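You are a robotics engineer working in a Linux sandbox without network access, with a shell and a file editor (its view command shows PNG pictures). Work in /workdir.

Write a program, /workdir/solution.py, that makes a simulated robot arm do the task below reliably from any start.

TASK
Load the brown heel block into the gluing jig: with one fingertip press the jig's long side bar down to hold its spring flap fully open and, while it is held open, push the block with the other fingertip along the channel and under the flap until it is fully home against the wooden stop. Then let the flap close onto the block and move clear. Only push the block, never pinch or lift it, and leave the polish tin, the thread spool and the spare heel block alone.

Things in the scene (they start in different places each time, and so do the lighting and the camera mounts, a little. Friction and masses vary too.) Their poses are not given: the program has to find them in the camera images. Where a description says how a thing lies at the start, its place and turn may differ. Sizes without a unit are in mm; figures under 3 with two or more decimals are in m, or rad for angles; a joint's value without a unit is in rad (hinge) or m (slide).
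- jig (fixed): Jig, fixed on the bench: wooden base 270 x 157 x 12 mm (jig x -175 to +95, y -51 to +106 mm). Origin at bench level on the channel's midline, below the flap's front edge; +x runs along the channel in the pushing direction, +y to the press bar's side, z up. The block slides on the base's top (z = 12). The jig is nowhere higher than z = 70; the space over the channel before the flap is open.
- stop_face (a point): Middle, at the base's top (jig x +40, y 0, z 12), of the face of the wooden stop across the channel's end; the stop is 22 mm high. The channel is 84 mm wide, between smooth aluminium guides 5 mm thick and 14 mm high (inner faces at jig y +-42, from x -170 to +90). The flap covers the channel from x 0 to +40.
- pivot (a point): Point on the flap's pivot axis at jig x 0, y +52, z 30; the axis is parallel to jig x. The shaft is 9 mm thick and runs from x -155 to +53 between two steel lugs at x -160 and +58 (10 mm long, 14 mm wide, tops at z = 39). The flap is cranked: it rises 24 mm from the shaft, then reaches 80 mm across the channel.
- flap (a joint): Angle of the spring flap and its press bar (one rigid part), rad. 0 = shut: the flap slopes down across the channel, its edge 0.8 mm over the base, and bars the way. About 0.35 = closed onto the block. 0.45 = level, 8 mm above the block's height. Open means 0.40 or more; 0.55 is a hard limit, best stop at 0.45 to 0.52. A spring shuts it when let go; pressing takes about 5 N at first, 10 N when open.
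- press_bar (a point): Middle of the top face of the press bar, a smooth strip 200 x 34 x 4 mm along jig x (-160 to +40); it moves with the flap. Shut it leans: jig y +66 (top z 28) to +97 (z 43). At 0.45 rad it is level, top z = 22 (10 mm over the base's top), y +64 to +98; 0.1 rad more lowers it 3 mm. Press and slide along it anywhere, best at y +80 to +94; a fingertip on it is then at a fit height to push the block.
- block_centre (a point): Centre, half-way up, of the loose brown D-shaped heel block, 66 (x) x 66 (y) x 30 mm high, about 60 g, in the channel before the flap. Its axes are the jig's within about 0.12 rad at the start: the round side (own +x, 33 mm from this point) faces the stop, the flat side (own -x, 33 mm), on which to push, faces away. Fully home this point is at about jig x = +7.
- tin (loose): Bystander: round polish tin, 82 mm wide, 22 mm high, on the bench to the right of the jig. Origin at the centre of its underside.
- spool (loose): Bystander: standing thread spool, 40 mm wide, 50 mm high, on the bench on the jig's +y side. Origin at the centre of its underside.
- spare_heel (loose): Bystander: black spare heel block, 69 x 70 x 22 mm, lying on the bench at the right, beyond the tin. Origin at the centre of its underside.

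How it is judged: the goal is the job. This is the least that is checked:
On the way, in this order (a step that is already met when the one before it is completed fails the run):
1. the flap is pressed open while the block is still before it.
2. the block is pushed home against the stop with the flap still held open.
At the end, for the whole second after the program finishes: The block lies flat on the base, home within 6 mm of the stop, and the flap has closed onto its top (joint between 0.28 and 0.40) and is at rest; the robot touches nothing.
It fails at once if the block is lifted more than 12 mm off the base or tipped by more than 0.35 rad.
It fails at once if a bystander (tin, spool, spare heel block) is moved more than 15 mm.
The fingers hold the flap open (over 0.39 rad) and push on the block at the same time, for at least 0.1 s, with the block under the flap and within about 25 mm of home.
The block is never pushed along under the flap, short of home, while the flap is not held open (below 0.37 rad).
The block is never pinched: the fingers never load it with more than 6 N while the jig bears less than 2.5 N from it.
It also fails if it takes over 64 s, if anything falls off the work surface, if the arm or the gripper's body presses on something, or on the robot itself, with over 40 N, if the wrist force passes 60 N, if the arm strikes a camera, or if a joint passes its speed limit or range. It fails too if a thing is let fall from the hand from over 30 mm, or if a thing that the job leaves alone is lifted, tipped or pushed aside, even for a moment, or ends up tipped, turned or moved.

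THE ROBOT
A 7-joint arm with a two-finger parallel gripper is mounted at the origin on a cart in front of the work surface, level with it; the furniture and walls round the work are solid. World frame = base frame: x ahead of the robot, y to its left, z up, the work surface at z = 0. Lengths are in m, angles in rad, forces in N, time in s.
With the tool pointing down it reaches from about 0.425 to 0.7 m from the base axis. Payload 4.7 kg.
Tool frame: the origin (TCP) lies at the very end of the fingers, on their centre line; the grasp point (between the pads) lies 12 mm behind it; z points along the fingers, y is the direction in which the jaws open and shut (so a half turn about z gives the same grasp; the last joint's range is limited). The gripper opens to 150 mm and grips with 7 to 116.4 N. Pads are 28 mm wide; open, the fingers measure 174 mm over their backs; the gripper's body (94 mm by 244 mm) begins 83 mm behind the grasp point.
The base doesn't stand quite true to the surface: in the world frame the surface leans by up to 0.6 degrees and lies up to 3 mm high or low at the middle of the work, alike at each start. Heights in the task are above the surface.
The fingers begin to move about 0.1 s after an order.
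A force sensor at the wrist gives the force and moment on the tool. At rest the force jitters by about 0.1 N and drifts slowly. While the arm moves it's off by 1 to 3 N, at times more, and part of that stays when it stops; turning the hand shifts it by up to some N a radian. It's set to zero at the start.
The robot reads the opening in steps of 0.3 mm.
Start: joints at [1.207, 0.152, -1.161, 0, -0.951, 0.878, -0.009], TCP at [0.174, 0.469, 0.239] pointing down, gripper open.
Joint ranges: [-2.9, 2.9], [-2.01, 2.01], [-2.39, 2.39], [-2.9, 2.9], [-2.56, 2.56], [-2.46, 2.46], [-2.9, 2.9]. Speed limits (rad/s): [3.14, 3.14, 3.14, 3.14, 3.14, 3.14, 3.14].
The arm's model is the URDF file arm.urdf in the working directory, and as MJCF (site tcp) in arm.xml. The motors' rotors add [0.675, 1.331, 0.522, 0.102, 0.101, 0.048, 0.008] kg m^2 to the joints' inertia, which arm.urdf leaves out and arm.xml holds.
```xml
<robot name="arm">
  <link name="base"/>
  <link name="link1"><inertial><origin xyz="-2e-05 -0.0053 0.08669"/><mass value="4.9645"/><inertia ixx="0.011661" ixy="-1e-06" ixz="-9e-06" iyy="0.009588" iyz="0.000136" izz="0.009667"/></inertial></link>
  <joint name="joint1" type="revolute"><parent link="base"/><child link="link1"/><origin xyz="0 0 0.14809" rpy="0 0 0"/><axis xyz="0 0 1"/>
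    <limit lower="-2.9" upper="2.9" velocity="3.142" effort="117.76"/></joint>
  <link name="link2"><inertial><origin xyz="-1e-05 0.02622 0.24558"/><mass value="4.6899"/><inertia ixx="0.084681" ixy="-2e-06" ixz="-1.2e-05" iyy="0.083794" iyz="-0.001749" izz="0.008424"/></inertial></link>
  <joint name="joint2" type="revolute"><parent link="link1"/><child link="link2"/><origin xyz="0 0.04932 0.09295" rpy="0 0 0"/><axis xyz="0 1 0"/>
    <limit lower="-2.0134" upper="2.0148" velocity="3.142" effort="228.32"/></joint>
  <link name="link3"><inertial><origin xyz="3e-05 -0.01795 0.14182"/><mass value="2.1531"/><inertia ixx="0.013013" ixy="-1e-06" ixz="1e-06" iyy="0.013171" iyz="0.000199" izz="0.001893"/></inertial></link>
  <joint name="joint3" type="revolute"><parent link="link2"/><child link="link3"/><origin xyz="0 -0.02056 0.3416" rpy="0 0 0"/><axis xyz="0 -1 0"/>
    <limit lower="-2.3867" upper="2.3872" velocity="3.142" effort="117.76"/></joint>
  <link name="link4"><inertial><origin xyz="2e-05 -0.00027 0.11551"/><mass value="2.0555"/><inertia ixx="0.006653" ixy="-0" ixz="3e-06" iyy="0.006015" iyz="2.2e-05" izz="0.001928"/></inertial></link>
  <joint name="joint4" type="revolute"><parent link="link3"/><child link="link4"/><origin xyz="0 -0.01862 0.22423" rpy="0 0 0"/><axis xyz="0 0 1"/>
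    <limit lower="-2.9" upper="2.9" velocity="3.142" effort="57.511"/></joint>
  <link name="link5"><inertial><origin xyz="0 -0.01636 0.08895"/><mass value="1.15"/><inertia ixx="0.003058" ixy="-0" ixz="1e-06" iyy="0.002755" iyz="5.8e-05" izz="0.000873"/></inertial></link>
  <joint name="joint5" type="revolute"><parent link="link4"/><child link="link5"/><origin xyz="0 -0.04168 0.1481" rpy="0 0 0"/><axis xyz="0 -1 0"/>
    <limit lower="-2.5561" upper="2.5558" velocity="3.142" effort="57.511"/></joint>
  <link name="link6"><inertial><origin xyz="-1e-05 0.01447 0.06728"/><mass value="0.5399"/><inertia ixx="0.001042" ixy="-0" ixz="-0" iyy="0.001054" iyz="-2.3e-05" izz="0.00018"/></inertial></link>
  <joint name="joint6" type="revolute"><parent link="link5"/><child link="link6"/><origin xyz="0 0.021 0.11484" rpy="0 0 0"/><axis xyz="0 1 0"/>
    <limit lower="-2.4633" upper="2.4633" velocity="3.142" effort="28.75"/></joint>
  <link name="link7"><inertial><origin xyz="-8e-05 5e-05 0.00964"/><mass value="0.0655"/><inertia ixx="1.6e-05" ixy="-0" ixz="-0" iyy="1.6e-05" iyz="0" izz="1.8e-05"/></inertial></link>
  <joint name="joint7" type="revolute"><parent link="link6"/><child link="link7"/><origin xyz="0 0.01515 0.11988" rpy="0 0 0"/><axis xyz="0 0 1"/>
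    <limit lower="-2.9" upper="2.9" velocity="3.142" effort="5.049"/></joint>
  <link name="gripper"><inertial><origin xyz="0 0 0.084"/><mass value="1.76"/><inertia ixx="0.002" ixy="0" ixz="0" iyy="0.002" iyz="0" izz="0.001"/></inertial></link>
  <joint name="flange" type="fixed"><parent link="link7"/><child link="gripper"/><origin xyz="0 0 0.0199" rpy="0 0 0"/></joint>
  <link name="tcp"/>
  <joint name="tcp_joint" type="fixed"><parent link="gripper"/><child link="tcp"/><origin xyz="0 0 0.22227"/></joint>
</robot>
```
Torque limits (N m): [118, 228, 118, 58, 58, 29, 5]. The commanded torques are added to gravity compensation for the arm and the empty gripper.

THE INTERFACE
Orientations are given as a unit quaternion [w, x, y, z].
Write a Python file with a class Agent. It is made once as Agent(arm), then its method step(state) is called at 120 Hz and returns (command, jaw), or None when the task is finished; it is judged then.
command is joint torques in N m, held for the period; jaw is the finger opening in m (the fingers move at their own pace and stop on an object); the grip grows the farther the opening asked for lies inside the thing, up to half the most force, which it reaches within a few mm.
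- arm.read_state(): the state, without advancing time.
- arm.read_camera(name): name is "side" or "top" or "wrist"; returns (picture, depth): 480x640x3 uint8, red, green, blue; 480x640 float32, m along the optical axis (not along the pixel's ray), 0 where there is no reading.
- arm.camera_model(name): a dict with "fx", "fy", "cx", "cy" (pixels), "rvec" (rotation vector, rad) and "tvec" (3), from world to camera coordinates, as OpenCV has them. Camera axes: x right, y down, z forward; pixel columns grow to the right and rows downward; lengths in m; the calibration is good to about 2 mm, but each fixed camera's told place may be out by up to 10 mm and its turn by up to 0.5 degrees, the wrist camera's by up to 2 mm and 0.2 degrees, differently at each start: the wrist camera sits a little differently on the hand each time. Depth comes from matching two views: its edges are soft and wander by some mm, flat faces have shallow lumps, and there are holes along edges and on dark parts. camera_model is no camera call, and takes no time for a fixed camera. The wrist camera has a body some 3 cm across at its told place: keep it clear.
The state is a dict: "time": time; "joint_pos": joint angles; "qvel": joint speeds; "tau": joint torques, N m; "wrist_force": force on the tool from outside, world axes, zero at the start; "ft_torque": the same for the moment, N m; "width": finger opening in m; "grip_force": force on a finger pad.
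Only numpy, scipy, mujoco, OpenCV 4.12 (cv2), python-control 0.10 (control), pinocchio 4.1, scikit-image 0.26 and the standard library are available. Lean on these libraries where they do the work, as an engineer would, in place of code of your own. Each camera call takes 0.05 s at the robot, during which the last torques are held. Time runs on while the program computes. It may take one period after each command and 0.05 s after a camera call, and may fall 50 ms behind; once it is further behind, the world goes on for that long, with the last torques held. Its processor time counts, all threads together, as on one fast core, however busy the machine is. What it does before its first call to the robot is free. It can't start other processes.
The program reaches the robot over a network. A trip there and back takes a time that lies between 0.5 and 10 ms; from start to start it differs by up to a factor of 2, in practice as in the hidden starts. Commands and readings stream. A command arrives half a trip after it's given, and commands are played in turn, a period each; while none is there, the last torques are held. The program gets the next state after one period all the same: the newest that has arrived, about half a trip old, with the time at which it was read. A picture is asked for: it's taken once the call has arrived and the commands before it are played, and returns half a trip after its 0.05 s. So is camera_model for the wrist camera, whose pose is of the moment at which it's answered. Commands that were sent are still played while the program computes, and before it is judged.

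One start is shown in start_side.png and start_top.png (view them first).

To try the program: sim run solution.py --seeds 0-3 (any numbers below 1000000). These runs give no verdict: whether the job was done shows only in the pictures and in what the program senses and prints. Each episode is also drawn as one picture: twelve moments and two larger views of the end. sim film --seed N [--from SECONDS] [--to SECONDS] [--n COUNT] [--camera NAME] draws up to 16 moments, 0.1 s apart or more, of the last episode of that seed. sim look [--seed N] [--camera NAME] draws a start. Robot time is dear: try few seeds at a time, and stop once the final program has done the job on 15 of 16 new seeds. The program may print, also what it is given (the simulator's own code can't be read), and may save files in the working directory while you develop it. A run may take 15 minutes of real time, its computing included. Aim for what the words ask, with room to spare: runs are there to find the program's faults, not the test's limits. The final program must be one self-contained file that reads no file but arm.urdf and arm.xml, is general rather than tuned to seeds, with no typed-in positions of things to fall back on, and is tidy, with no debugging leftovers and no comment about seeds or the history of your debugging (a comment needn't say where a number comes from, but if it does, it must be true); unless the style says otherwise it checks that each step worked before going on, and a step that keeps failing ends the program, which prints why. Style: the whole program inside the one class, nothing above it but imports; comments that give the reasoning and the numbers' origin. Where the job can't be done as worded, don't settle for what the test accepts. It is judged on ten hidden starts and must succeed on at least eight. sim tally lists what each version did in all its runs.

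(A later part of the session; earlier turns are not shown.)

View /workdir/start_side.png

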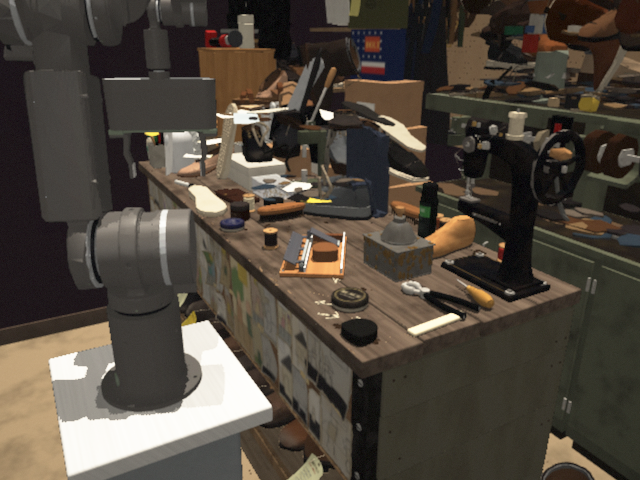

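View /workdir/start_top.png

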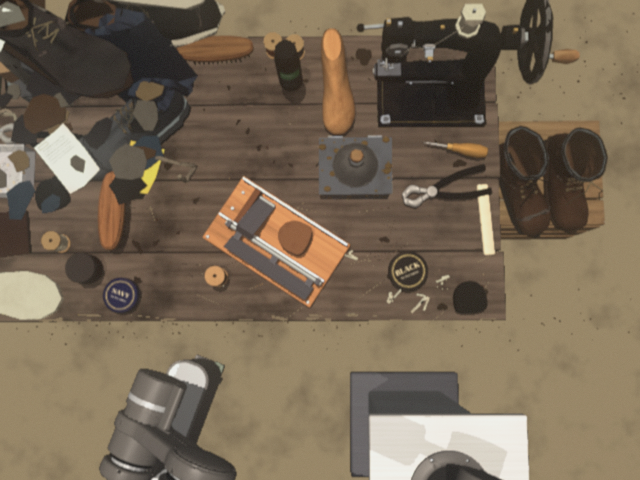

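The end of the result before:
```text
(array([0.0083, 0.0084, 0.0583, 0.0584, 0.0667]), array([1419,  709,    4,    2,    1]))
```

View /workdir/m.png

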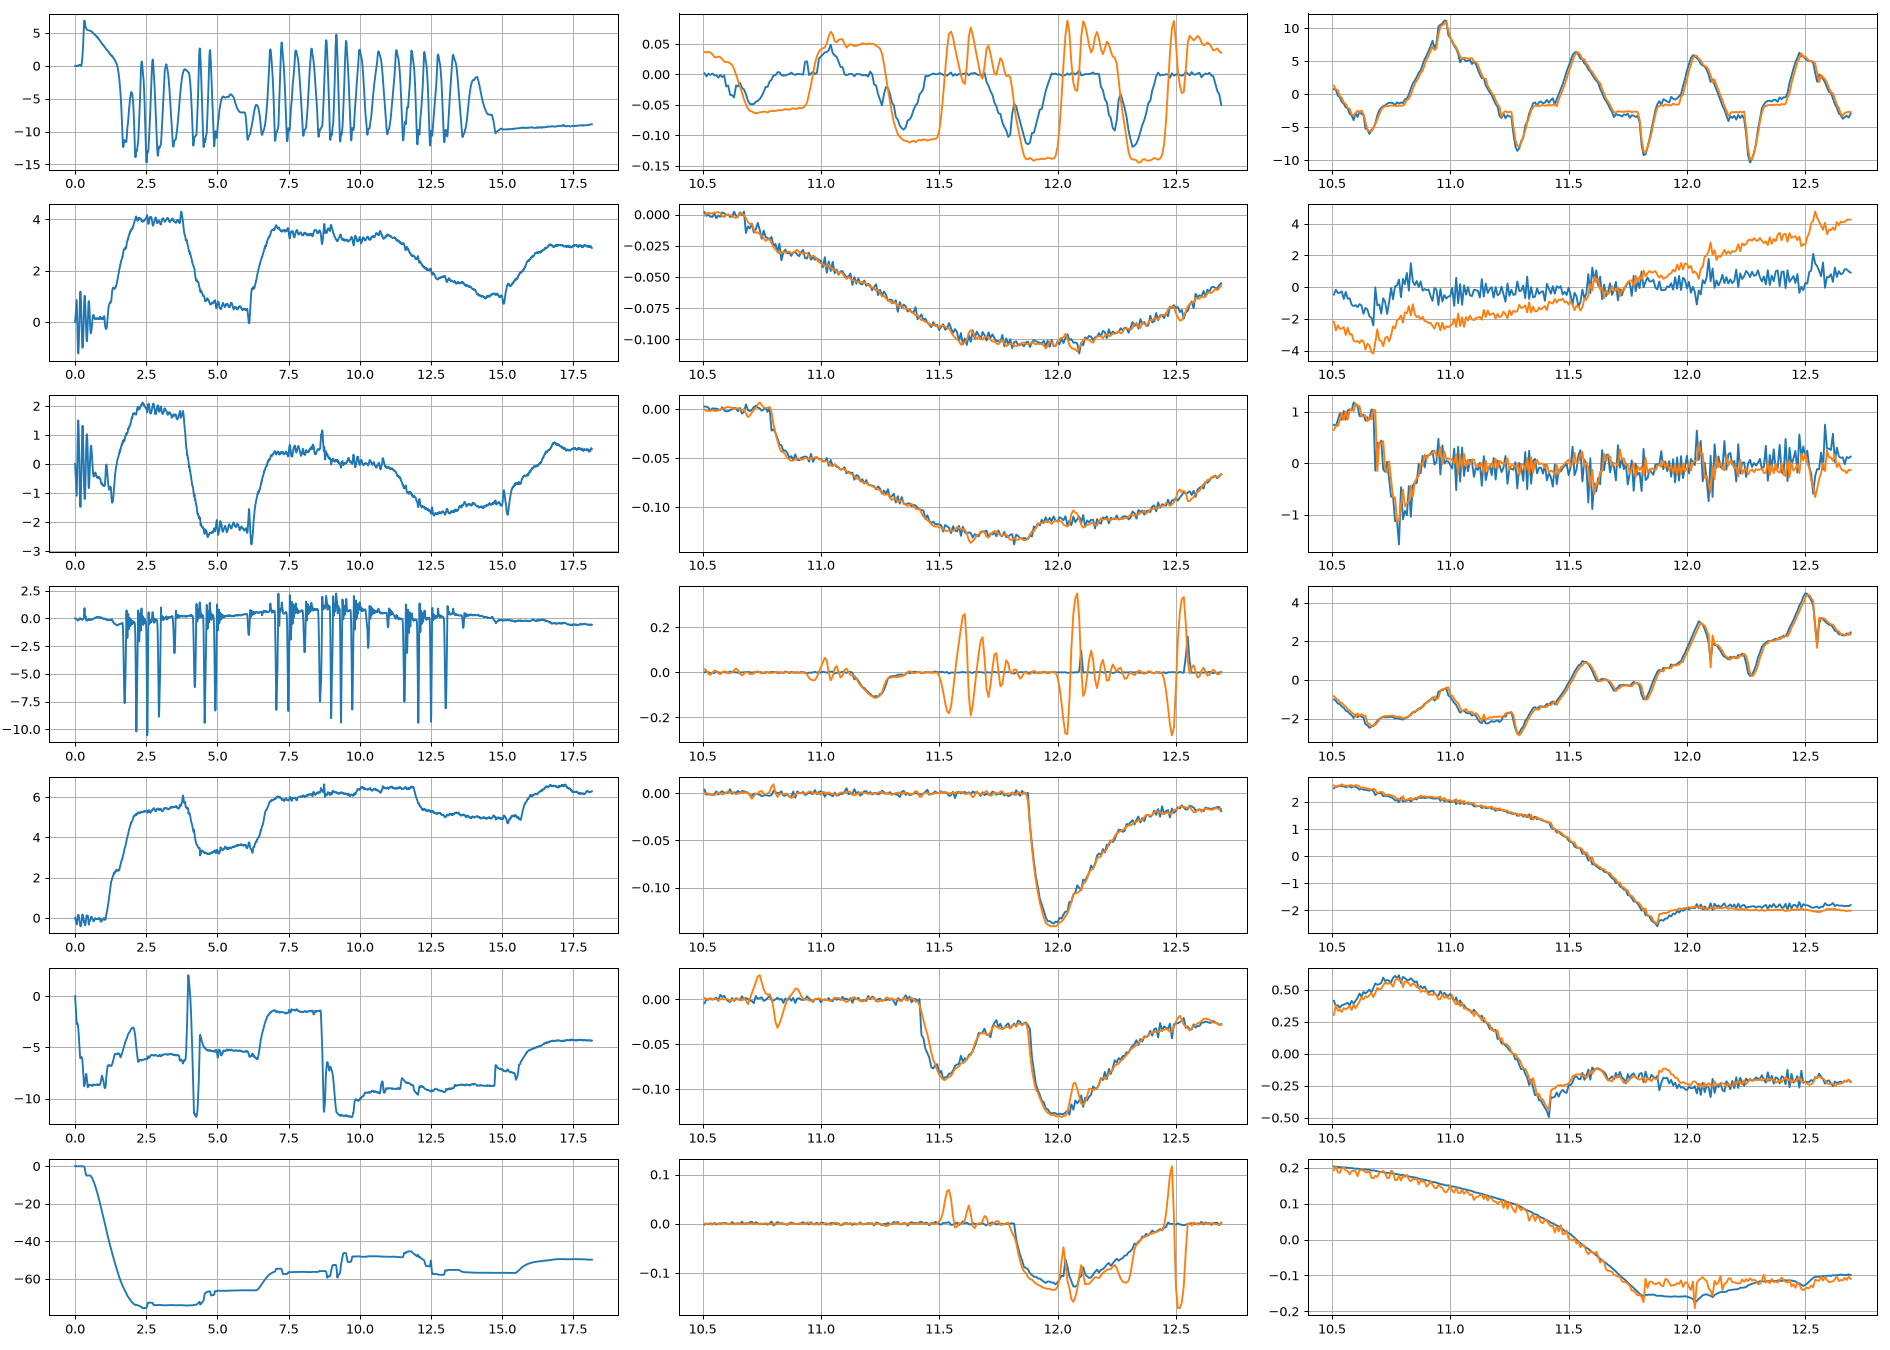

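```bash
cd /workdir; cat > ctl.py <<'E'
import numpy as np, mujoco
from scipy.spatial.transform import Rotation
class Ctl:
    DT=1/120
    KP=np.array([700,2500,1000,120,220,90,12.])
    KD=np.array([35,90,35,4.5,7,2.4,.35])
    FR=np.array([4.2,13.5,10,2.3,2.3,1.15,.19])
    SH=.85; LEAK=np.array([1.5,8,8,3,8,3,3]); BAND=np.array([2,1,1.5,3,2,3,4])*1e-3; KI=3; FF=.8
    MOV=[0,1,2,3,4,6]
    def __init__(s):
        s.m=mujoco.MjModel.from_xml_path('arm.xml'); s.m.opt.gravity[:]=0; s.d=mujoco.MjData(s.m); s.qd=None
    def kin(s,q):
        s.d.qpos[:]=q; mujoco.mj_kinematics(s.m,s.d); mujoco.mj_comPos(s.m,s.d)
        J=np.zeros((6,7)); mujoco.mj_jacSite(s.m,s.d,J[:3],J[3:],0)
        return s.d.site_xpos[0].copy(),s.d.site_xmat[0].reshape(3,3).copy(),J
    def __call__(s,st,p,R):
        q,v=st['joint_pos'],st['qvel']
        if s.qd is None: s.qd=q.copy(); s.vd=np.zeros(7); s.I=np.zeros(7); s.mo=q.copy(); s.F=np.zeros(6)
        qd=s.qd.copy()
        for i in range(2):
            a,B,J=s.kin(qd); qd[s.MOV]+=np.linalg.pinv(J[:,s.MOV])@np.r_[p-a,Rotation.from_matrix(R@B.T).as_rotvec()]
        vd=(qd-s.qd)/s.DT; ad=(vd-s.vd)/s.DT; s.qd,s.vd=qd,vd
        s.mo+=v*s.DT; s.mo+=s.LEAK*s.DT*(q-s.mo)
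        e=qd-s.mo
        s.d.qvel[:]=vd; s.d.qacc[:]=ad; mujoco.mj_inverse(s.m,s.d)
        s.F+=.15*(np.r_[st['wrist_force'],0,0,0]-s.F)
        s.I=np.clip(s.I+s.KI*s.KP*e*s.DT,-.5*s.FR,.5*s.FR)
        return s.d.qfrc_inverse+s.KP*e+s.KD*(vd-v)+s.I+s.SH*s.FR*np.clip(vd/.004+e/s.BAND,-1,1)-s.FF*J.T@s.F
E
cat > mysim.py <<'E'
import numpy as np, mujoco, sys, collections
from ctl import Ctl
from scipy.spatial.transform import Rotation as Rot
def run(delay,fs,mu=.25,**kw):
    m=mujoco.MjModel.from_xml_path('arm.xml'); Jm=m.dof_armature.copy(); m.dof_armature[:]=2e-4; N=24; h=1/120/N; m.opt.timestep=h; m.jnt_limited[:]=0
    d=mujoco.MjData(m); dg=mujoco.MjData(m); c=Ctl(); c.__dict__.update(kw)
    K=np.array([8000,16000,4600,2500,2500,1200,200.]); D=np.array([15,25,8,2,2,1,.08]); b=.0044; Fc=Ctl.FR*fs
    d.qpos[:]=[.63,.452,-1.152,0,-.785,.753,-.47]; mujoco.mj_forward(m,d); g=d.qfrc_bias.copy(); th=d.qpos+np.sign(g)*b+g/K; w=np.zeros(7)
    p0,R,_=c.kin(d.qpos.copy()); a=np.radians(60); X=np.array([np.cos(a),np.sin(a),0]); Y=np.array([-X[1],X[0],0]);Z=np.array([0,0,1.])
    A=p0-.07*X; B=A-.04*Z; C=A-.069*Z
    segs=[(p0,.3),(A+.05*Z,1.5),(B,1.5),(B,.5),(C,2),(C,1),(C+.1*X,6),(C+.1*X,.5),(C+.095*X,1),(C+.095*X+.03*Z,2)]
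    ref=[];p=p0
    for e,T in segs:
        u=np.arange(1,int(T*120)+1)/int(T*120);u=u**3*(10-15*u+6*u*u);ref+=list(p+u[:,None]*(e-p));p=e
    Q=collections.deque([np.zeros(7)]*int(delay/h)); out=[];F=np.zeros(3);J=np.zeros((3,7));anchor=p0.copy()
    for p in ref:
        tau=c(dict(joint_pos=d.qpos.copy(),qvel=w+.002*np.random.randn(7),wrist_force=F+np.random.randn(3)*.2+[1,-1,.5]),p,R)
        dg.qpos[:]=d.qpos;mujoco.mj_forward(m,dg);g=dg.qfrc_bias
        for i in range(N):
            Q.append(tau);u=Q.popleft()+g
            x=th-d.qpos;ex=x-np.clip(x,-b,b);ts=K*ex+D*(w-d.qvel)*(ex!=0);ts=np.where(ts*ex>0,ts,0)+.002*D*(w-d.qvel)
            wn=w+h*(u-ts)/Jm;lim=h*Fc*np.where(w==0,1.1,1)/Jm;w=wn-np.clip(wn,-lim,lim);th+=h*w
            P=d.site_xpos[0];pen=C[2]+.021-P[2];fn=max(0,min(pen*8000,5+pen*250))
            s=(anchor-P)*[1,1,0]*8000;n=np.linalg.norm(s)
            if n>mu*fn: s*=mu*fn/n;anchor=P+s/8000
            F=s+fn*Z;mujoco.mj_jacSite(m,d,J,None,0);d.qfrc_applied[:]=ts+J.T@F;mujoco.mj_step(m,d)
        e=d.site_xpos[0]-p;out.append(np.r_[e@X,e@Y,e[2],Rot.from_matrix(d.site_xmat[0].reshape(3,3)@R.T).as_rotvec()]*1e3)
    return np.array(out)
if __name__=='__main__':
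    import matplotlib;matplotlib.use('Agg');import matplotlib.pyplot as P
    f,a=P.subplots(4,2,figsize=(20,13))
    for i,(dl,fs) in enumerate([(.004,1),(.018,1),(.018,.8),(.01,1.25)]):
        o=run(dl,fs);t=np.arange(len(o))/120;a[i,0].plot(t,o[:,:3]);a[i,1].plot(t,o[:,3:]);a[i,0].grid()
    P.tight_layout();P.savefig('m.png',dpi=80)
E
time python3 mysim.py
```

View /workdir/m.png

```text
WARNING: Nan, Inf or huge value in QACC at DOF 4. The simulation is unstable. Time = 1.6382.

WARNING: Nan, Inf or huge value in QACC at DOF 4. The simulation is unstable. Time = 1.6181.


real	0m10.599s
user	0m10.920s
sys	0m0.108s
```

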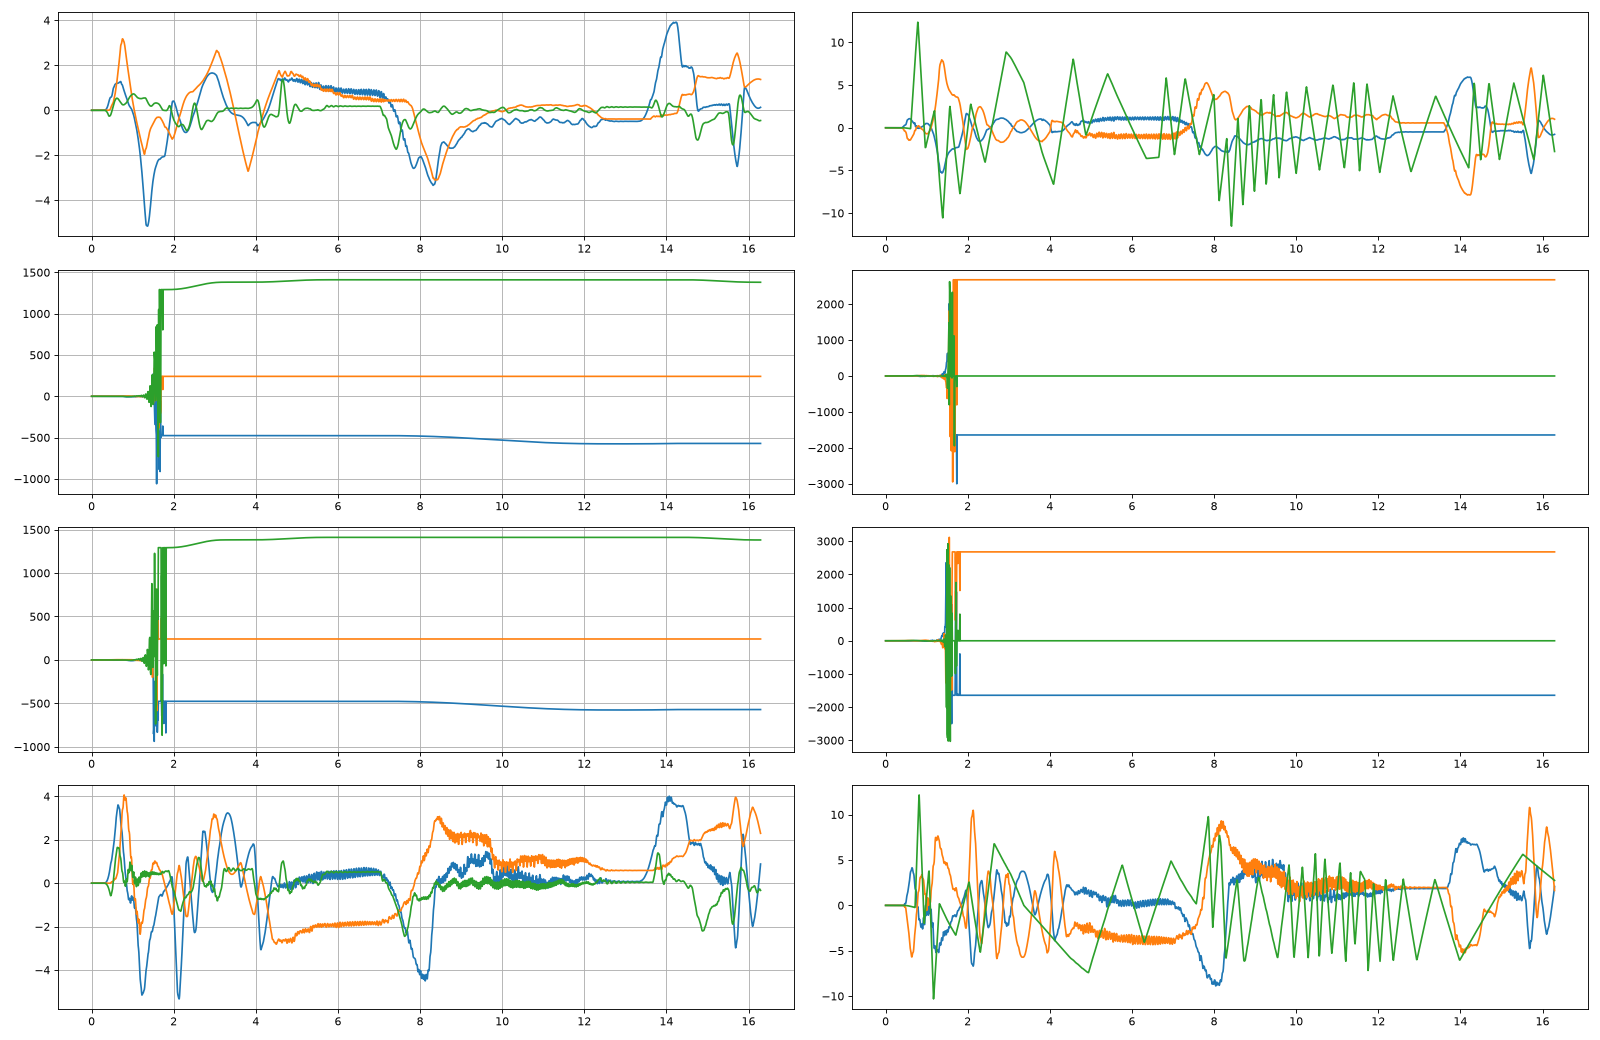

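```bash
cd /workdir; python3 - <<'E'
s=open('ctl.py').read()
s=s.replace("KP=np.array([700,2500,1000,120,220,90,12.])","KP=np.array([600,1800,700,90,150,60,8.])").replace("KD=np.array([35,90,35,4.5,7,2.4,.35])","KD=np.array([32,70,28,4,5,2,.3])")
s=s.replace("s.F=np.zeros(6)","s.F=np.zeros(6); s.fr=s.FR.copy()")
s=s.replace("s.I=np.clip(s.I+s.KI*s.KP*e*s.DT,-.5*s.FR,.5*s.FR)","s.fr=np.clip(s.fr+s.KI*s.KP*e*s.DT*np.sign(vd)*(abs(vd)>.005),.6*s.FR,1.5*s.FR)")
s=s.replace("+s.I+s.SH*s.FR*np.clip(vd/.004+e/s.BAND,-1,1)","+s.fr*np.clip(vd/s.V0+e/s.BAND,-1,1)").replace("SH=.85","V0=.002").replace("[2,1,1.5,3,2,3,4]","[6,3,4,12,8,12,15]").replace("FF=.8","FF=.9").replace("LEAK=np.array([1.5,8,8,3,8,3,3])","LEAK=np.array([1,4,4,2,4,1,1])")
open('ctl.py','w').write(s)
E
python3 mysim.py; rm -f MUJOCO_LOG.TXT
```

View /workdir/m.png

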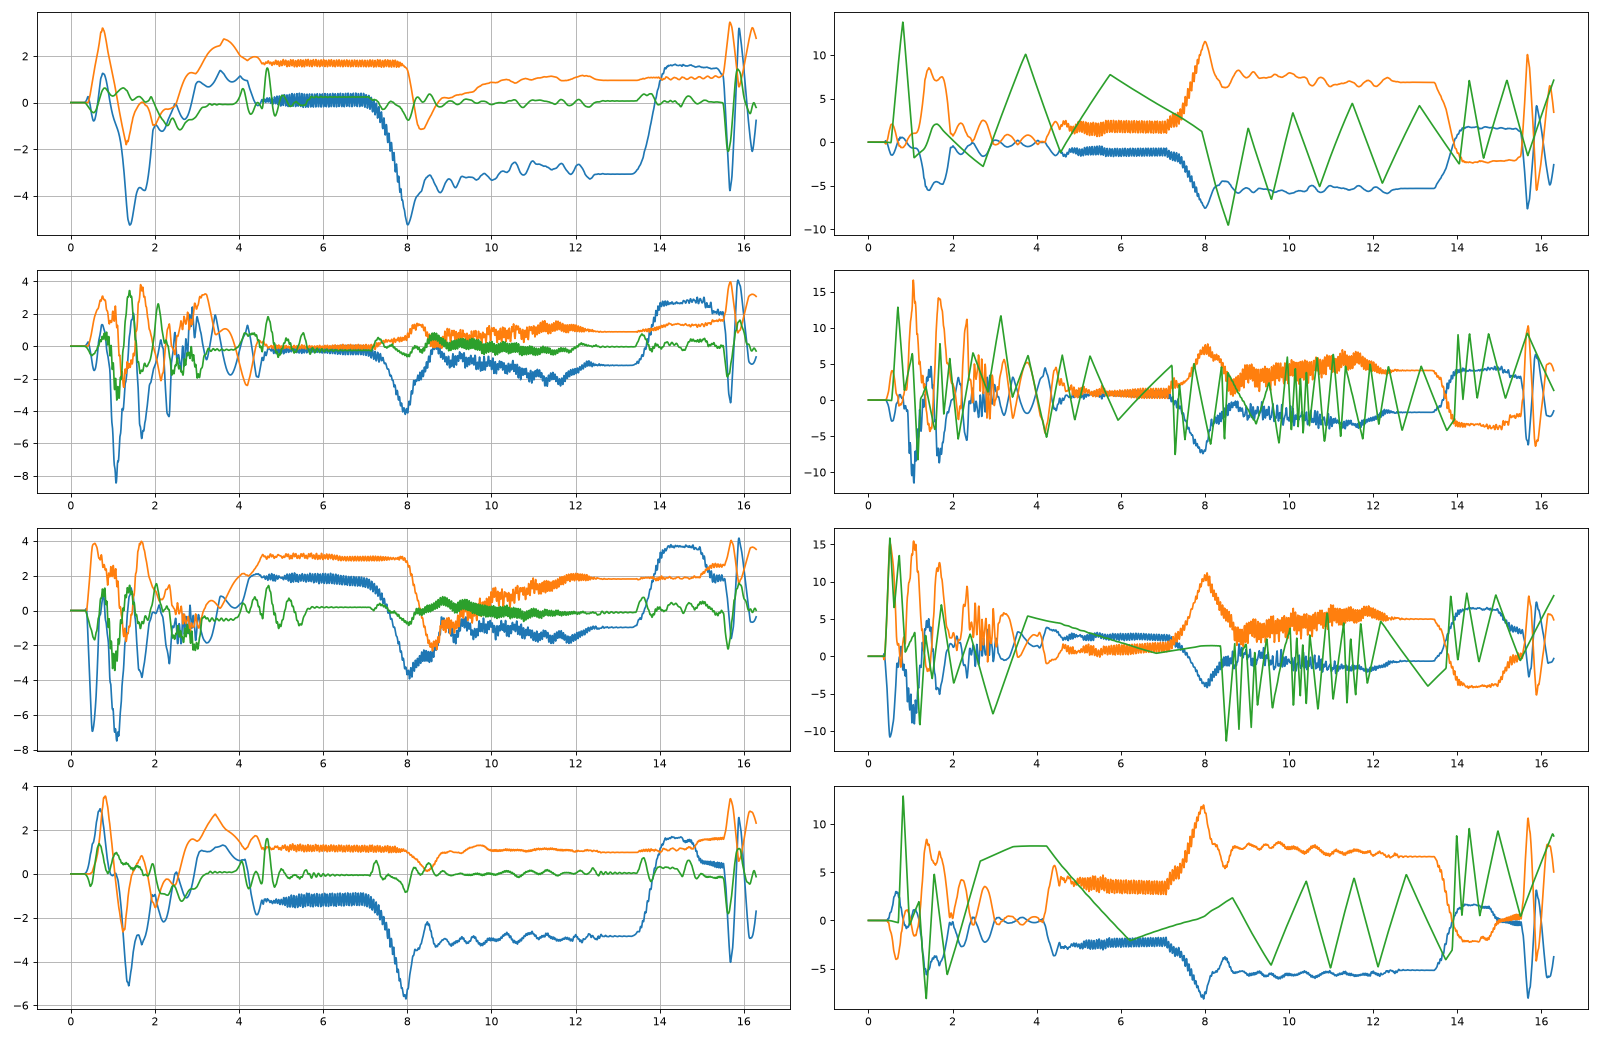

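```bash
cd /workdir; cat > solution.py <<'E'
import cv2
import mujoco
import numpy as np
from scipy import ndimage
from scipy.optimize import least_squares
from scipy.spatial.transform import Rotation


class Agent:
    """Loads the heel block into the gluing jig.

    The press bar runs beside the channel, so with the jaws half open across the
    jig one fingertip stands on the bar and the other behind the block, and one
    straight stroke does the job. Poses come from depth alone, which lighting and
    shadows do not disturb. The job is a generator that moves a target pose and
    yields once a period; step() servos the arm to that target.
    Lengths are in m, angles in rad; "jig frame" is as in the task description.
    """

    class Failed(Exception):
        """A step did not work; the message says why."""

    DT = 1 / 120
    ATTEMPTS = 3

    # Jig, block and fingers, from the task description.
    BASE_TOP = 0.012
    BLOCK_TOP = 0.042
    BLOCK_LENGTH = 0.066
    HOME_REAR = -0.026          # the block's flat face at home: stop at 40 mm, less 66
    PIVOT_Y, PIVOT_Z = 0.052, 0.030
    LEVEL = 0.45                # flap angle at which flap and bar are level
    BAR_TOP, FLAP_TOP = 0.022, 0.054    # their top faces when level
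    BAR_Y = 0.086               # centres the fingertip on the advised 80 to 94 mm, nearly
    BAR_END = -0.160
    FINGER_THICK = 0.012        # (174 - 150) / 2 mm
    FINGER_HALF = 0.014         # half the pad's width, along the channel

    OPEN = 0.485                # middle of the advised 0.45 to 0.52
    BAR_LEVER = 0.030           # m of fingertip travel per rad: 3 mm per 0.1 rad
    CLEAR_Z = 0.085             # 15 mm over the jig's highest point
    # The hand hides all but the top 190 rows of the wrist picture. From these two
    # TCP places (jig frame) those rows cover the flap and the whole channel.
    FLAP_VIEW = (-0.09, 0.03, 0.14)
    CHANNEL_VIEW = (-0.20, 0.03, 0.14)

    # Servo. FRICTION (N m) was measured on this arm in free moves. The gains were
    # chosen on a model with that friction, 9 mrad of gear play (also measured) and
    # up to 18 ms of delay.
    KP = np.array([600, 1800, 700, 90, 150, 60, 8.0])
    KD = np.array([32, 70, 28, 4, 5, 2, 0.3])
    FRICTION = np.array([4.2, 13.5, 10, 2.3, 2.3, 1.15, 0.19])
    BAND = np.array([6, 3, 4, 12, 8, 12, 15]) * 1e-3   # error that calls up the full friction torque
    BLEND = np.array([1, 4, 4, 2, 4, 1, 1])            # 1/s; fast where gravity takes up the play
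    DRIVEN = [0, 1, 2, 3, 4, 6]     # joint 6 is redundant and sticks worst, so it is only held

    def __init__(self, arm):
        self.arm = arm
        self.model = mujoco.MjModel.from_xml_path("arm.xml")
        self.model.opt.gravity[:] = 0       # the robot compensates gravity itself
        self.data = mujoco.MjData(self.model)
        self.relief, self.known = self.jig_relief()
        self.jig_pos = self.jig_rot = None
        self.job = None

    # ------------------------------------------------------------------ servo

    def step(self, state):
        self.state = state
        if self.job is None:
            self.q_ref = np.array(state["joint_pos"], float)
            self.v_ref = np.zeros(7)
            self.motor = self.q_ref.copy()
            self.friction = self.FRICTION.copy()
            self.force = np.zeros(3)
            self.pos, self.rot, _ = self.kinematics(self.q_ref)
            self.jaw = state["width"]
            self.job = self.run()
        self.force += 0.15 * (state["wrist_force"] - self.force)    # 50 ms low-pass
        try:
            next(self.job)
        except StopIteration:
            return None
        return self.servo(), self.jaw

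    def kinematics(self, q):
        """TCP position, rotation and Jacobian."""
        m, d = self.model, self.data
        d.qpos[:] = q
        mujoco.mj_kinematics(m, d)
        mujoco.mj_comPos(m, d)
        jac = np.zeros((6, 7))
        site = d.site("tcp")
        mujoco.mj_jacSite(m, d, jac[:3], jac[3:], site.id)
        return site.xpos.copy(), site.xmat.reshape(3, 3).copy(), jac

    def servo(self):
        """Joint torques that follow the target pose self.pos, self.rot."""
        q = self.q_ref.copy()
        for _ in range(2):
            pos, rot, jac = self.kinematics(q)
            miss = np.r_[self.pos - pos, Rotation.from_matrix(self.rot @ rot.T).as_rotvec()]
            q[self.DRIVEN] += np.linalg.solve(jac[:, self.DRIVEN], miss)
        v = (q - self.q_ref) / self.DT
        self.data.qvel[:] = v
        self.data.qacc[:] = (v - self.v_ref) / self.DT
        mujoco.mj_inverse(self.model, self.data)
        self.q_ref, self.v_ref = q, v

        # Angles are read at the link and speeds at the motor, with play between.
        # Feedback on the link angle hunts, so integrate the motor's speed and pull
        # that estimate only slowly towards the link angle.
        speed = self.state["qvel"]
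        self.motor += self.DT * (speed + self.BLEND * (self.state["joint_pos"] - self.motor))
        error = q - self.motor

        # Friction is fed forward and its size learnt while a joint moves. Unlike an
        # integrator this is right at once when the joint turns round.
        lag = self.KP * error * np.sign(v) * (abs(v) > 0.005)
        self.friction = np.clip(self.friction + 3 * self.DT * lag,
                                0.6 * self.FRICTION, 1.5 * self.FRICTION)
        return (self.data.qfrc_inverse + self.KP * error + self.KD * (v - speed)
                + self.friction * np.clip(v / 0.002 + error / self.BAND, -1, 1)
                - 0.9 * jac[:3].T @ self.force)     # so that the flap's spring does not lift the hand

    # ----------------------------------------------------------------- motion

    def to_jig(self, points):
        return (points - self.jig_pos) @ self.jig_rot

    def target(self):
        """Where the TCP is told to be, jig frame."""
        return self.to_jig(self.pos)

    def tcp(self):
        """Where the TCP is, jig frame."""
        return self.to_jig(self.kinematics(self.state["joint_pos"])[0])

    def load(self):
        """Force on the hand, jig axes."""
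        return self.force @ self.jig_rot

    def wait(self, seconds):
        for _ in range(round(seconds / self.DT)):
            yield

    def move(self, place, speed):
        """Minimum-jerk line to a place in the jig frame, at the given mean speed.

        The hand ends pointing down, jaws across the jig, its camera facing the flap.
        """
        pos, rot = self.pos, self.rot
        shift = self.jig_pos + self.jig_rot @ place - pos
        turn = Rotation.from_matrix(self.jig_rot @ np.diag([-1.0, 1, -1]) @ rot.T).as_rotvec()
        seconds = max(np.linalg.norm(shift) / speed, np.linalg.norm(turn) / 0.5, 0.5)
        for u in np.linspace(0, 1, round(seconds / self.DT) + 1)[1:]:
            s = u ** 3 * (10 - 15 * u + 6 * u * u)
            self.pos = pos + s * shift
            self.rot = Rotation.from_rotvec(s * turn).as_matrix() @ rot
            yield

    def slide(self, speed):
        """One period of travel along the channel."""
        self.pos = self.pos + self.jig_rot[:, 0] * speed * self.DT

    # ----------------------------------------------------------------- vision

    def cloud(self, camera):
        """World points of one depth picture, less those far above or below the bench."""
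        depth = self.arm.read_camera(camera)[1]
        c = self.arm.camera_model(camera)
        row, col = np.nonzero(depth)
        z = depth[row, col]
        points = np.c_[(col - c["cx"]) / c["fx"] * z, (row - c["cy"]) / c["fy"] * z, z]
        points = (points - c["tvec"]) @ Rotation.from_rotvec(c["rvec"]).as_matrix()
        return points[(points[:, 2] > -0.04) & (points[:, 2] < 0.09)]

    def look_from(self, place):
        yield from self.move(place, 0.12)
        yield from self.wait(0.6)
        return self.cloud("wrist")

    def plate_height(self, y, level_top, angle):
        """Height at y of the top of the flap or the bar, at a given flap angle."""
        tilt = angle - self.LEVEL
        return (self.PIVOT_Z + (level_top - self.PIVOT_Z) / np.cos(tilt)
                - (y - self.PIVOT_Y) * np.tan(tilt))

    def jig_relief(self):
        """Height map of the shut, empty jig, and a mask of where it can be trusted.

        Cells are 1 mm, indexed [x, y], with the jig's origin at [200, 200].
        """
        x, y = np.mgrid[-200:200, -200:200] * 1e-3

        def within(x0, x1, y0, y1):
            return (abs(x - (x0 + x1) / 2) < (x1 - x0) / 2 + 1e-4) & \
                   (abs(y - (y0 + y1) / 2) < (y1 - y0) / 2 + 1e-4)

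        relief = np.zeros(x.shape)
        for area, top in [
            (within(-0.175, 0.095, -0.051, 0.106), self.BASE_TOP),
            (within(-0.170, 0.090, -0.047, -0.042), 0.026),     # guides
            (within(-0.170, 0.090, 0.042, 0.047), 0.026),
            (within(-0.155, 0.053, 0.048, 0.056), 0.034),       # shaft
            (within(-0.165, -0.155, 0.045, 0.059), 0.039),      # lugs
            (within(0.053, 0.063, 0.045, 0.059), 0.039),
            (within(0.040, 0.056, -0.042, 0.042), 0.034),       # stop; thickness from wrist pictures
            (within(-0.160, 0.040, 0.066, 0.097), self.plate_height(y, self.BAR_TOP, 0)),
            (within(0.0, 0.040, -0.030, 0.044), self.plate_height(y, self.FLAP_TOP, 0)),
        ]:
            relief = np.maximum(relief, area * top)
        # Trust a 15 mm rim of bench too, but not the channel, where the block lies.
        known = within(-0.190, 0.110, -0.066, 0.121) & ~within(-0.150, -0.006, -0.040, 0.040)
        return relief, known

    def find_jig(self):
        """Rough jig pose: match the relief, at every turn, to the top camera's heights."""
        points = self.cloud("top")[::2]
        yield
        # The bench is the commonest height; its tilt shows the camera's error.
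        bench = points[abs(points[:, 2] - np.median(points[:, 2])) < 0.02][::20]
        terms = np.c_[bench[:, :2], np.ones(len(bench))]
        plane = least_squares(lambda p: terms @ p - bench[:, 2], np.zeros(3), lambda p: terms,
                              loss="cauchy", f_scale=0.002).x
        heights = points[:, 2] - points[:, :2] @ plane[:2] - plane[2]
        yield
        cell = 0.006
        corner = points[:, :2].min(axis=0)
        index = tuple(((points[:, :2] - corner) / cell).round().astype(int).T)
        total, count = np.zeros((2, index[0].max() + 1, index[1].max() + 1))
        np.add.at(total, index, heights)
        np.add.at(count, index, 1)
        # Cells without a reading (floor, tall things) count as too high to be the jig.
        seen = np.where(count > 0, total / np.maximum(count, 1), 0.07).astype(np.float32)
        seen = cv2.medianBlur(seen, 3)
        relief = cv2.GaussianBlur(self.relief, (0, 0), 4).astype(np.float32)
        best = (np.inf,)
        half = 38       # cells; holds the jig at any turn about its origin
        for yaw in np.radians(np.arange(0, 360, 4)):
            yield
            c, s = 1000 * cell * np.cos(yaw), 1000 * cell * np.sin(yaw)
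            turn = np.array([[c, -s], [s, c]])      # OpenCV's (column, row) is (y, x)
            warp = np.c_[turn, 200 - turn @ [half, half]]
            shape, mask = (cv2.warpAffine(a, warp, (2 * half + 1,) * 2,
                                          flags=cv2.INTER_NEAREST | cv2.WARP_INVERSE_MAP)
                           for a in (relief, self.known.astype(np.float32)))
            padded = np.pad(seen, half, constant_values=0.07)
            cost = cv2.matchTemplate(padded, shape, cv2.TM_SQDIFF, mask=mask) / mask.sum()
            least, _, (col, row), _ = cv2.minMaxLoc(cost)
            best = min(best, (least, yaw, row, col))
        least, yaw, row, col = best
        if np.sqrt(least) > 0.008:
            raise self.Failed(f"no jig in the top picture (best match {1e3 * np.sqrt(least):.1f} mm rms)")
        self.jig_pos = np.r_[corner + cell * np.array([row, col]), 0]
        self.jig_rot = Rotation.from_euler("z", yaw).as_matrix()

    def fit_jig(self, points, blurs):
        """Refine the jig's pose on wrist points; returns the share of them that it explains.

        Each blur (mm) of the relief is one pass: a wide one pulls in from afar, a
        narrow one is as soft as the camera's edges.
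        """
        for blur in blurs:
            yield
            relief = cv2.GaussianBlur(self.relief, (0, 0), blur)
            local = self.to_jig(points[::len(points) // 12000 + 1])
            local = local[ndimage.map_coordinates(self.known, 200 + 1000 * local[:, :2].T, order=0)]
            if len(local) < 500:
                return 0.0

            def misfit(p):
                moved = (local - p[:3]) @ Rotation.from_rotvec(p[3:]).as_matrix()
                return moved[:, 2] - ndimage.map_coordinates(relief, 200 + 1000 * moved[:, :2].T, order=1)

            fit = least_squares(misfit, np.zeros(6), loss="soft_l1", f_scale=0.0005 * blur,
                                x_scale=[1, 1, 1, 10, 10, 10], ftol=1e-4, max_nfev=15)
            self.jig_pos = self.jig_pos + self.jig_rot @ fit.x[:3]
            self.jig_rot = self.jig_rot @ Rotation.from_rotvec(fit.x[3:]).as_matrix()
        return np.mean(abs(fit.fun) < 0.003)

    def find_block(self, points):
        """x of the middle of the block's flat face, y of its centre, and its turn."""
        x, y, z = self.to_jig(points).T
        top = (abs(z - self.BLOCK_TOP) < 0.008) & (abs(y) < 0.042) & (x > -0.175) & (x < -0.004)
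        mask = np.zeros((180, 100), np.uint8)       # 1 mm cells from x = -180, y = -50
        mask[(180 + 1000 * x[top]).round().astype(int), (50 + 1000 * y[top]).round().astype(int)] = 1
        mask = cv2.morphologyEx(mask, cv2.MORPH_CLOSE, np.ones((3, 3), np.uint8))
        mask = cv2.morphologyEx(mask, cv2.MORPH_OPEN, np.ones((5, 5), np.uint8))
        labels, count = ndimage.label(mask)
        if count == 0:
            raise self.Failed("no block in the channel")
        mask = labels == 1 + np.bincount(labels.ravel())[1:].argmax()
        across = np.flatnonzero(mask.any(axis=0))
        if not 58 <= len(across) <= 76:
            raise self.Failed(f"the thing in the channel is {len(across)} mm wide, not 66")
        middle = across.mean()
        face = across[abs(across - middle) <= 18]   # clear of the rounded corners
        slope, rear = np.polyfit(face - middle, mask[:, face].argmax(axis=0), 1)
        return (rear - 180.5) / 1000, (middle - 50) / 1000, -np.arctan(slope)

    def flap_angle(self, points):
        """Flap angle from the heights of bar and flap over the base in one picture.

        Taking the base from the same picture cancels the camera's height error.
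        """
        x, y, z = self.to_jig(points).T
        ahead = x > self.tcp()[0] + 0.03            # not the fingers
        base = ahead & (abs(y) < 0.036) & (x < 0.09) & (abs(z - self.BASE_TOP) < 0.005)
        bar = ahead & (abs(y - 0.082) < 0.009) & (x < 0.035) & (z > 0.015) & (z < 0.05)
        flap = (abs(y + 0.005) < 0.015) & (abs(x - 0.02) < 0.013) & (z < 0.07)
        if base.sum() < 100 or bar.sum() < 100:
            raise self.Failed("the wrist camera does not see the press bar and the base")
        z = z - np.median(z[base]) + self.BASE_TOP
        # The flap has the longer lever, but is out of view from the channel's far end.
        part, level_top = (flap, self.FLAP_TOP) if flap.sum() > 300 else (bar, self.BAR_TOP)
        return least_squares(lambda a: self.plate_height(y[part], level_top, a[0]) - z[part],
                             [self.LEVEL], loss="soft_l1", f_scale=0.0005).x[0]
E
cat > v1.py <<'E'
import pickle,numpy as np,cv2,time,glob
from solution import Agent
np.set_printoptions(precision=4,suppress=True)
from scipy.spatial.transform import Rotation as Rot
log,sh=pickle.load(open('d/t1.pkl','rb'))
class A:
    def read_camera(s,c): return s.cur[1]
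    def camera_model(s,c): return s.cur[2]
def drive(g):
    ts=[]
    while 1:
        t=time.process_time()
        try: next(g)
        except StopIteration as e: ts.append(time.process_time()-t); print('ms',np.round(np.array(ts[:6])*1e3,1),len(ts),max(ts)); return e.value
        ts.append(time.process_time()-t)
arm=A();a=Agent(arm)
def show(): print(a.jig_pos,np.degrees(Rot.from_matrix(a.jig_rot).as_euler('xyz')))
arm.cur=sh[0];drive(a.find_jig());show();p0,r0=a.jig_pos,a.jig_rot
C=[]
for i in range(1,7):
    arm.cur=sh[i];C.append(a.cloud('wrist'));a.jig_pos,a.jig_rot=p0,r0;print(drive(a.fit_jig(C[-1],(8,4,2))));show()
P=np.vstack(C[1:3]);print(drive(a.fit_jig(P,(4,2))));show();print(a.find_block(P),a.find_block(C[0]))
L=a.to_jig(P);im=np.full((400,400),np.nan);k=(abs(L[:,:2])<.199).all(1);I=(200+1000*L[k,:2]).round().astype(int);im[I[:,0],I[:,1]]=L[k,2]
import matplotlib;matplotlib.use('Agg');import matplotlib.pyplot as Pl
f,x=Pl.subplots(2,2,figsize=(18,16));x=x.ravel();e=[-200,200,200,-200]
x[0].imshow(im,vmin=0,vmax=.06,extent=e,cmap='turbo');x[1].imshow(im-a.relief,vmin=-.003,vmax=.003,extent=e,cmap='RdBu_r')
for v in x[:2]: v.set_xlim(-80,130);v.set_ylim(110,-200)
k=(abs(L[:,0]-.02)<.012)&(abs(L[:,1]-.03)<.1);x[2].plot(L[k,1],L[k,2],',');x[2].plot(np.arange(-70,130)/1e3,a.relief[220,130:330]);x[2].grid()
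k=(abs(L[:,1])<.003);x[3].plot(L[k,0],L[k,2],',');x[3].plot(np.arange(-200,200)/1e3,a.relief[:,200]);x[3].grid()
Pl.tight_layout();Pl.savefig('m.png',dpi=90)
E
OMP_NUM_THREADS=1 python3 v1.py
```

View /workdir/m.png

```text
ms [18.7  5.2  8.2  4.7  3.7  3.6] 93 0.018743204000000013
[0.5552 0.3974 0.    ] [ 0.  0. 60.]
ms [ 0.  20.9 17.7  6.8] 4 0.02092229599999995
0.7856929955290611
[ 0.5615  0.3887 -0.0042] [-0.0275  0.5975 61.3794]
ms [ 0.  17.  10.4  8.2] 4 0.016997932999999965
0.8085182534001432
[ 0.5629  0.3874 -0.0043] [-0.2939  0.6378 61.6999]
ms [ 0.  23.1 18.2  9.6] 4 0.023068207000000007
0.8239700374531835
[ 0.564   0.3856 -0.004 ] [-0.4518  0.7638 61.1274]
ms [ 0.  22.5 19.   8.1] 4 0.022480817000000042
0.8061071962417254
[ 0.5642  0.3859 -0.0037] [-0.5414  0.8551 61.0607]
ms [ 0.  19.6 13.8  7.7] 4 0.019615095000000027
0.748767258382643
[ 0.5639  0.389  -0.0035] [-0.6532  0.4929 61.8553]
ms [ 0.  23.1 22.4  7.9] 4 0.023121838000000006
0.8121523320496363
[ 0.5628  0.388  -0.0036] [-0.5394  0.8675 61.3475]
ms [ 0.  10.   8.6] 3 0.010032567999999964
0.8109640831758034
[ 0.5636  0.386  -0.0041] [-0.3807  0.6486 61.0908]
(np.float64(-0.10416666666666666), np.float64(-0.0005), np.float64(0.13659579516699707)) (np.float64(-0.10371621621621624), np.float64(0.001), np.float64(0.1392075501815059))
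```

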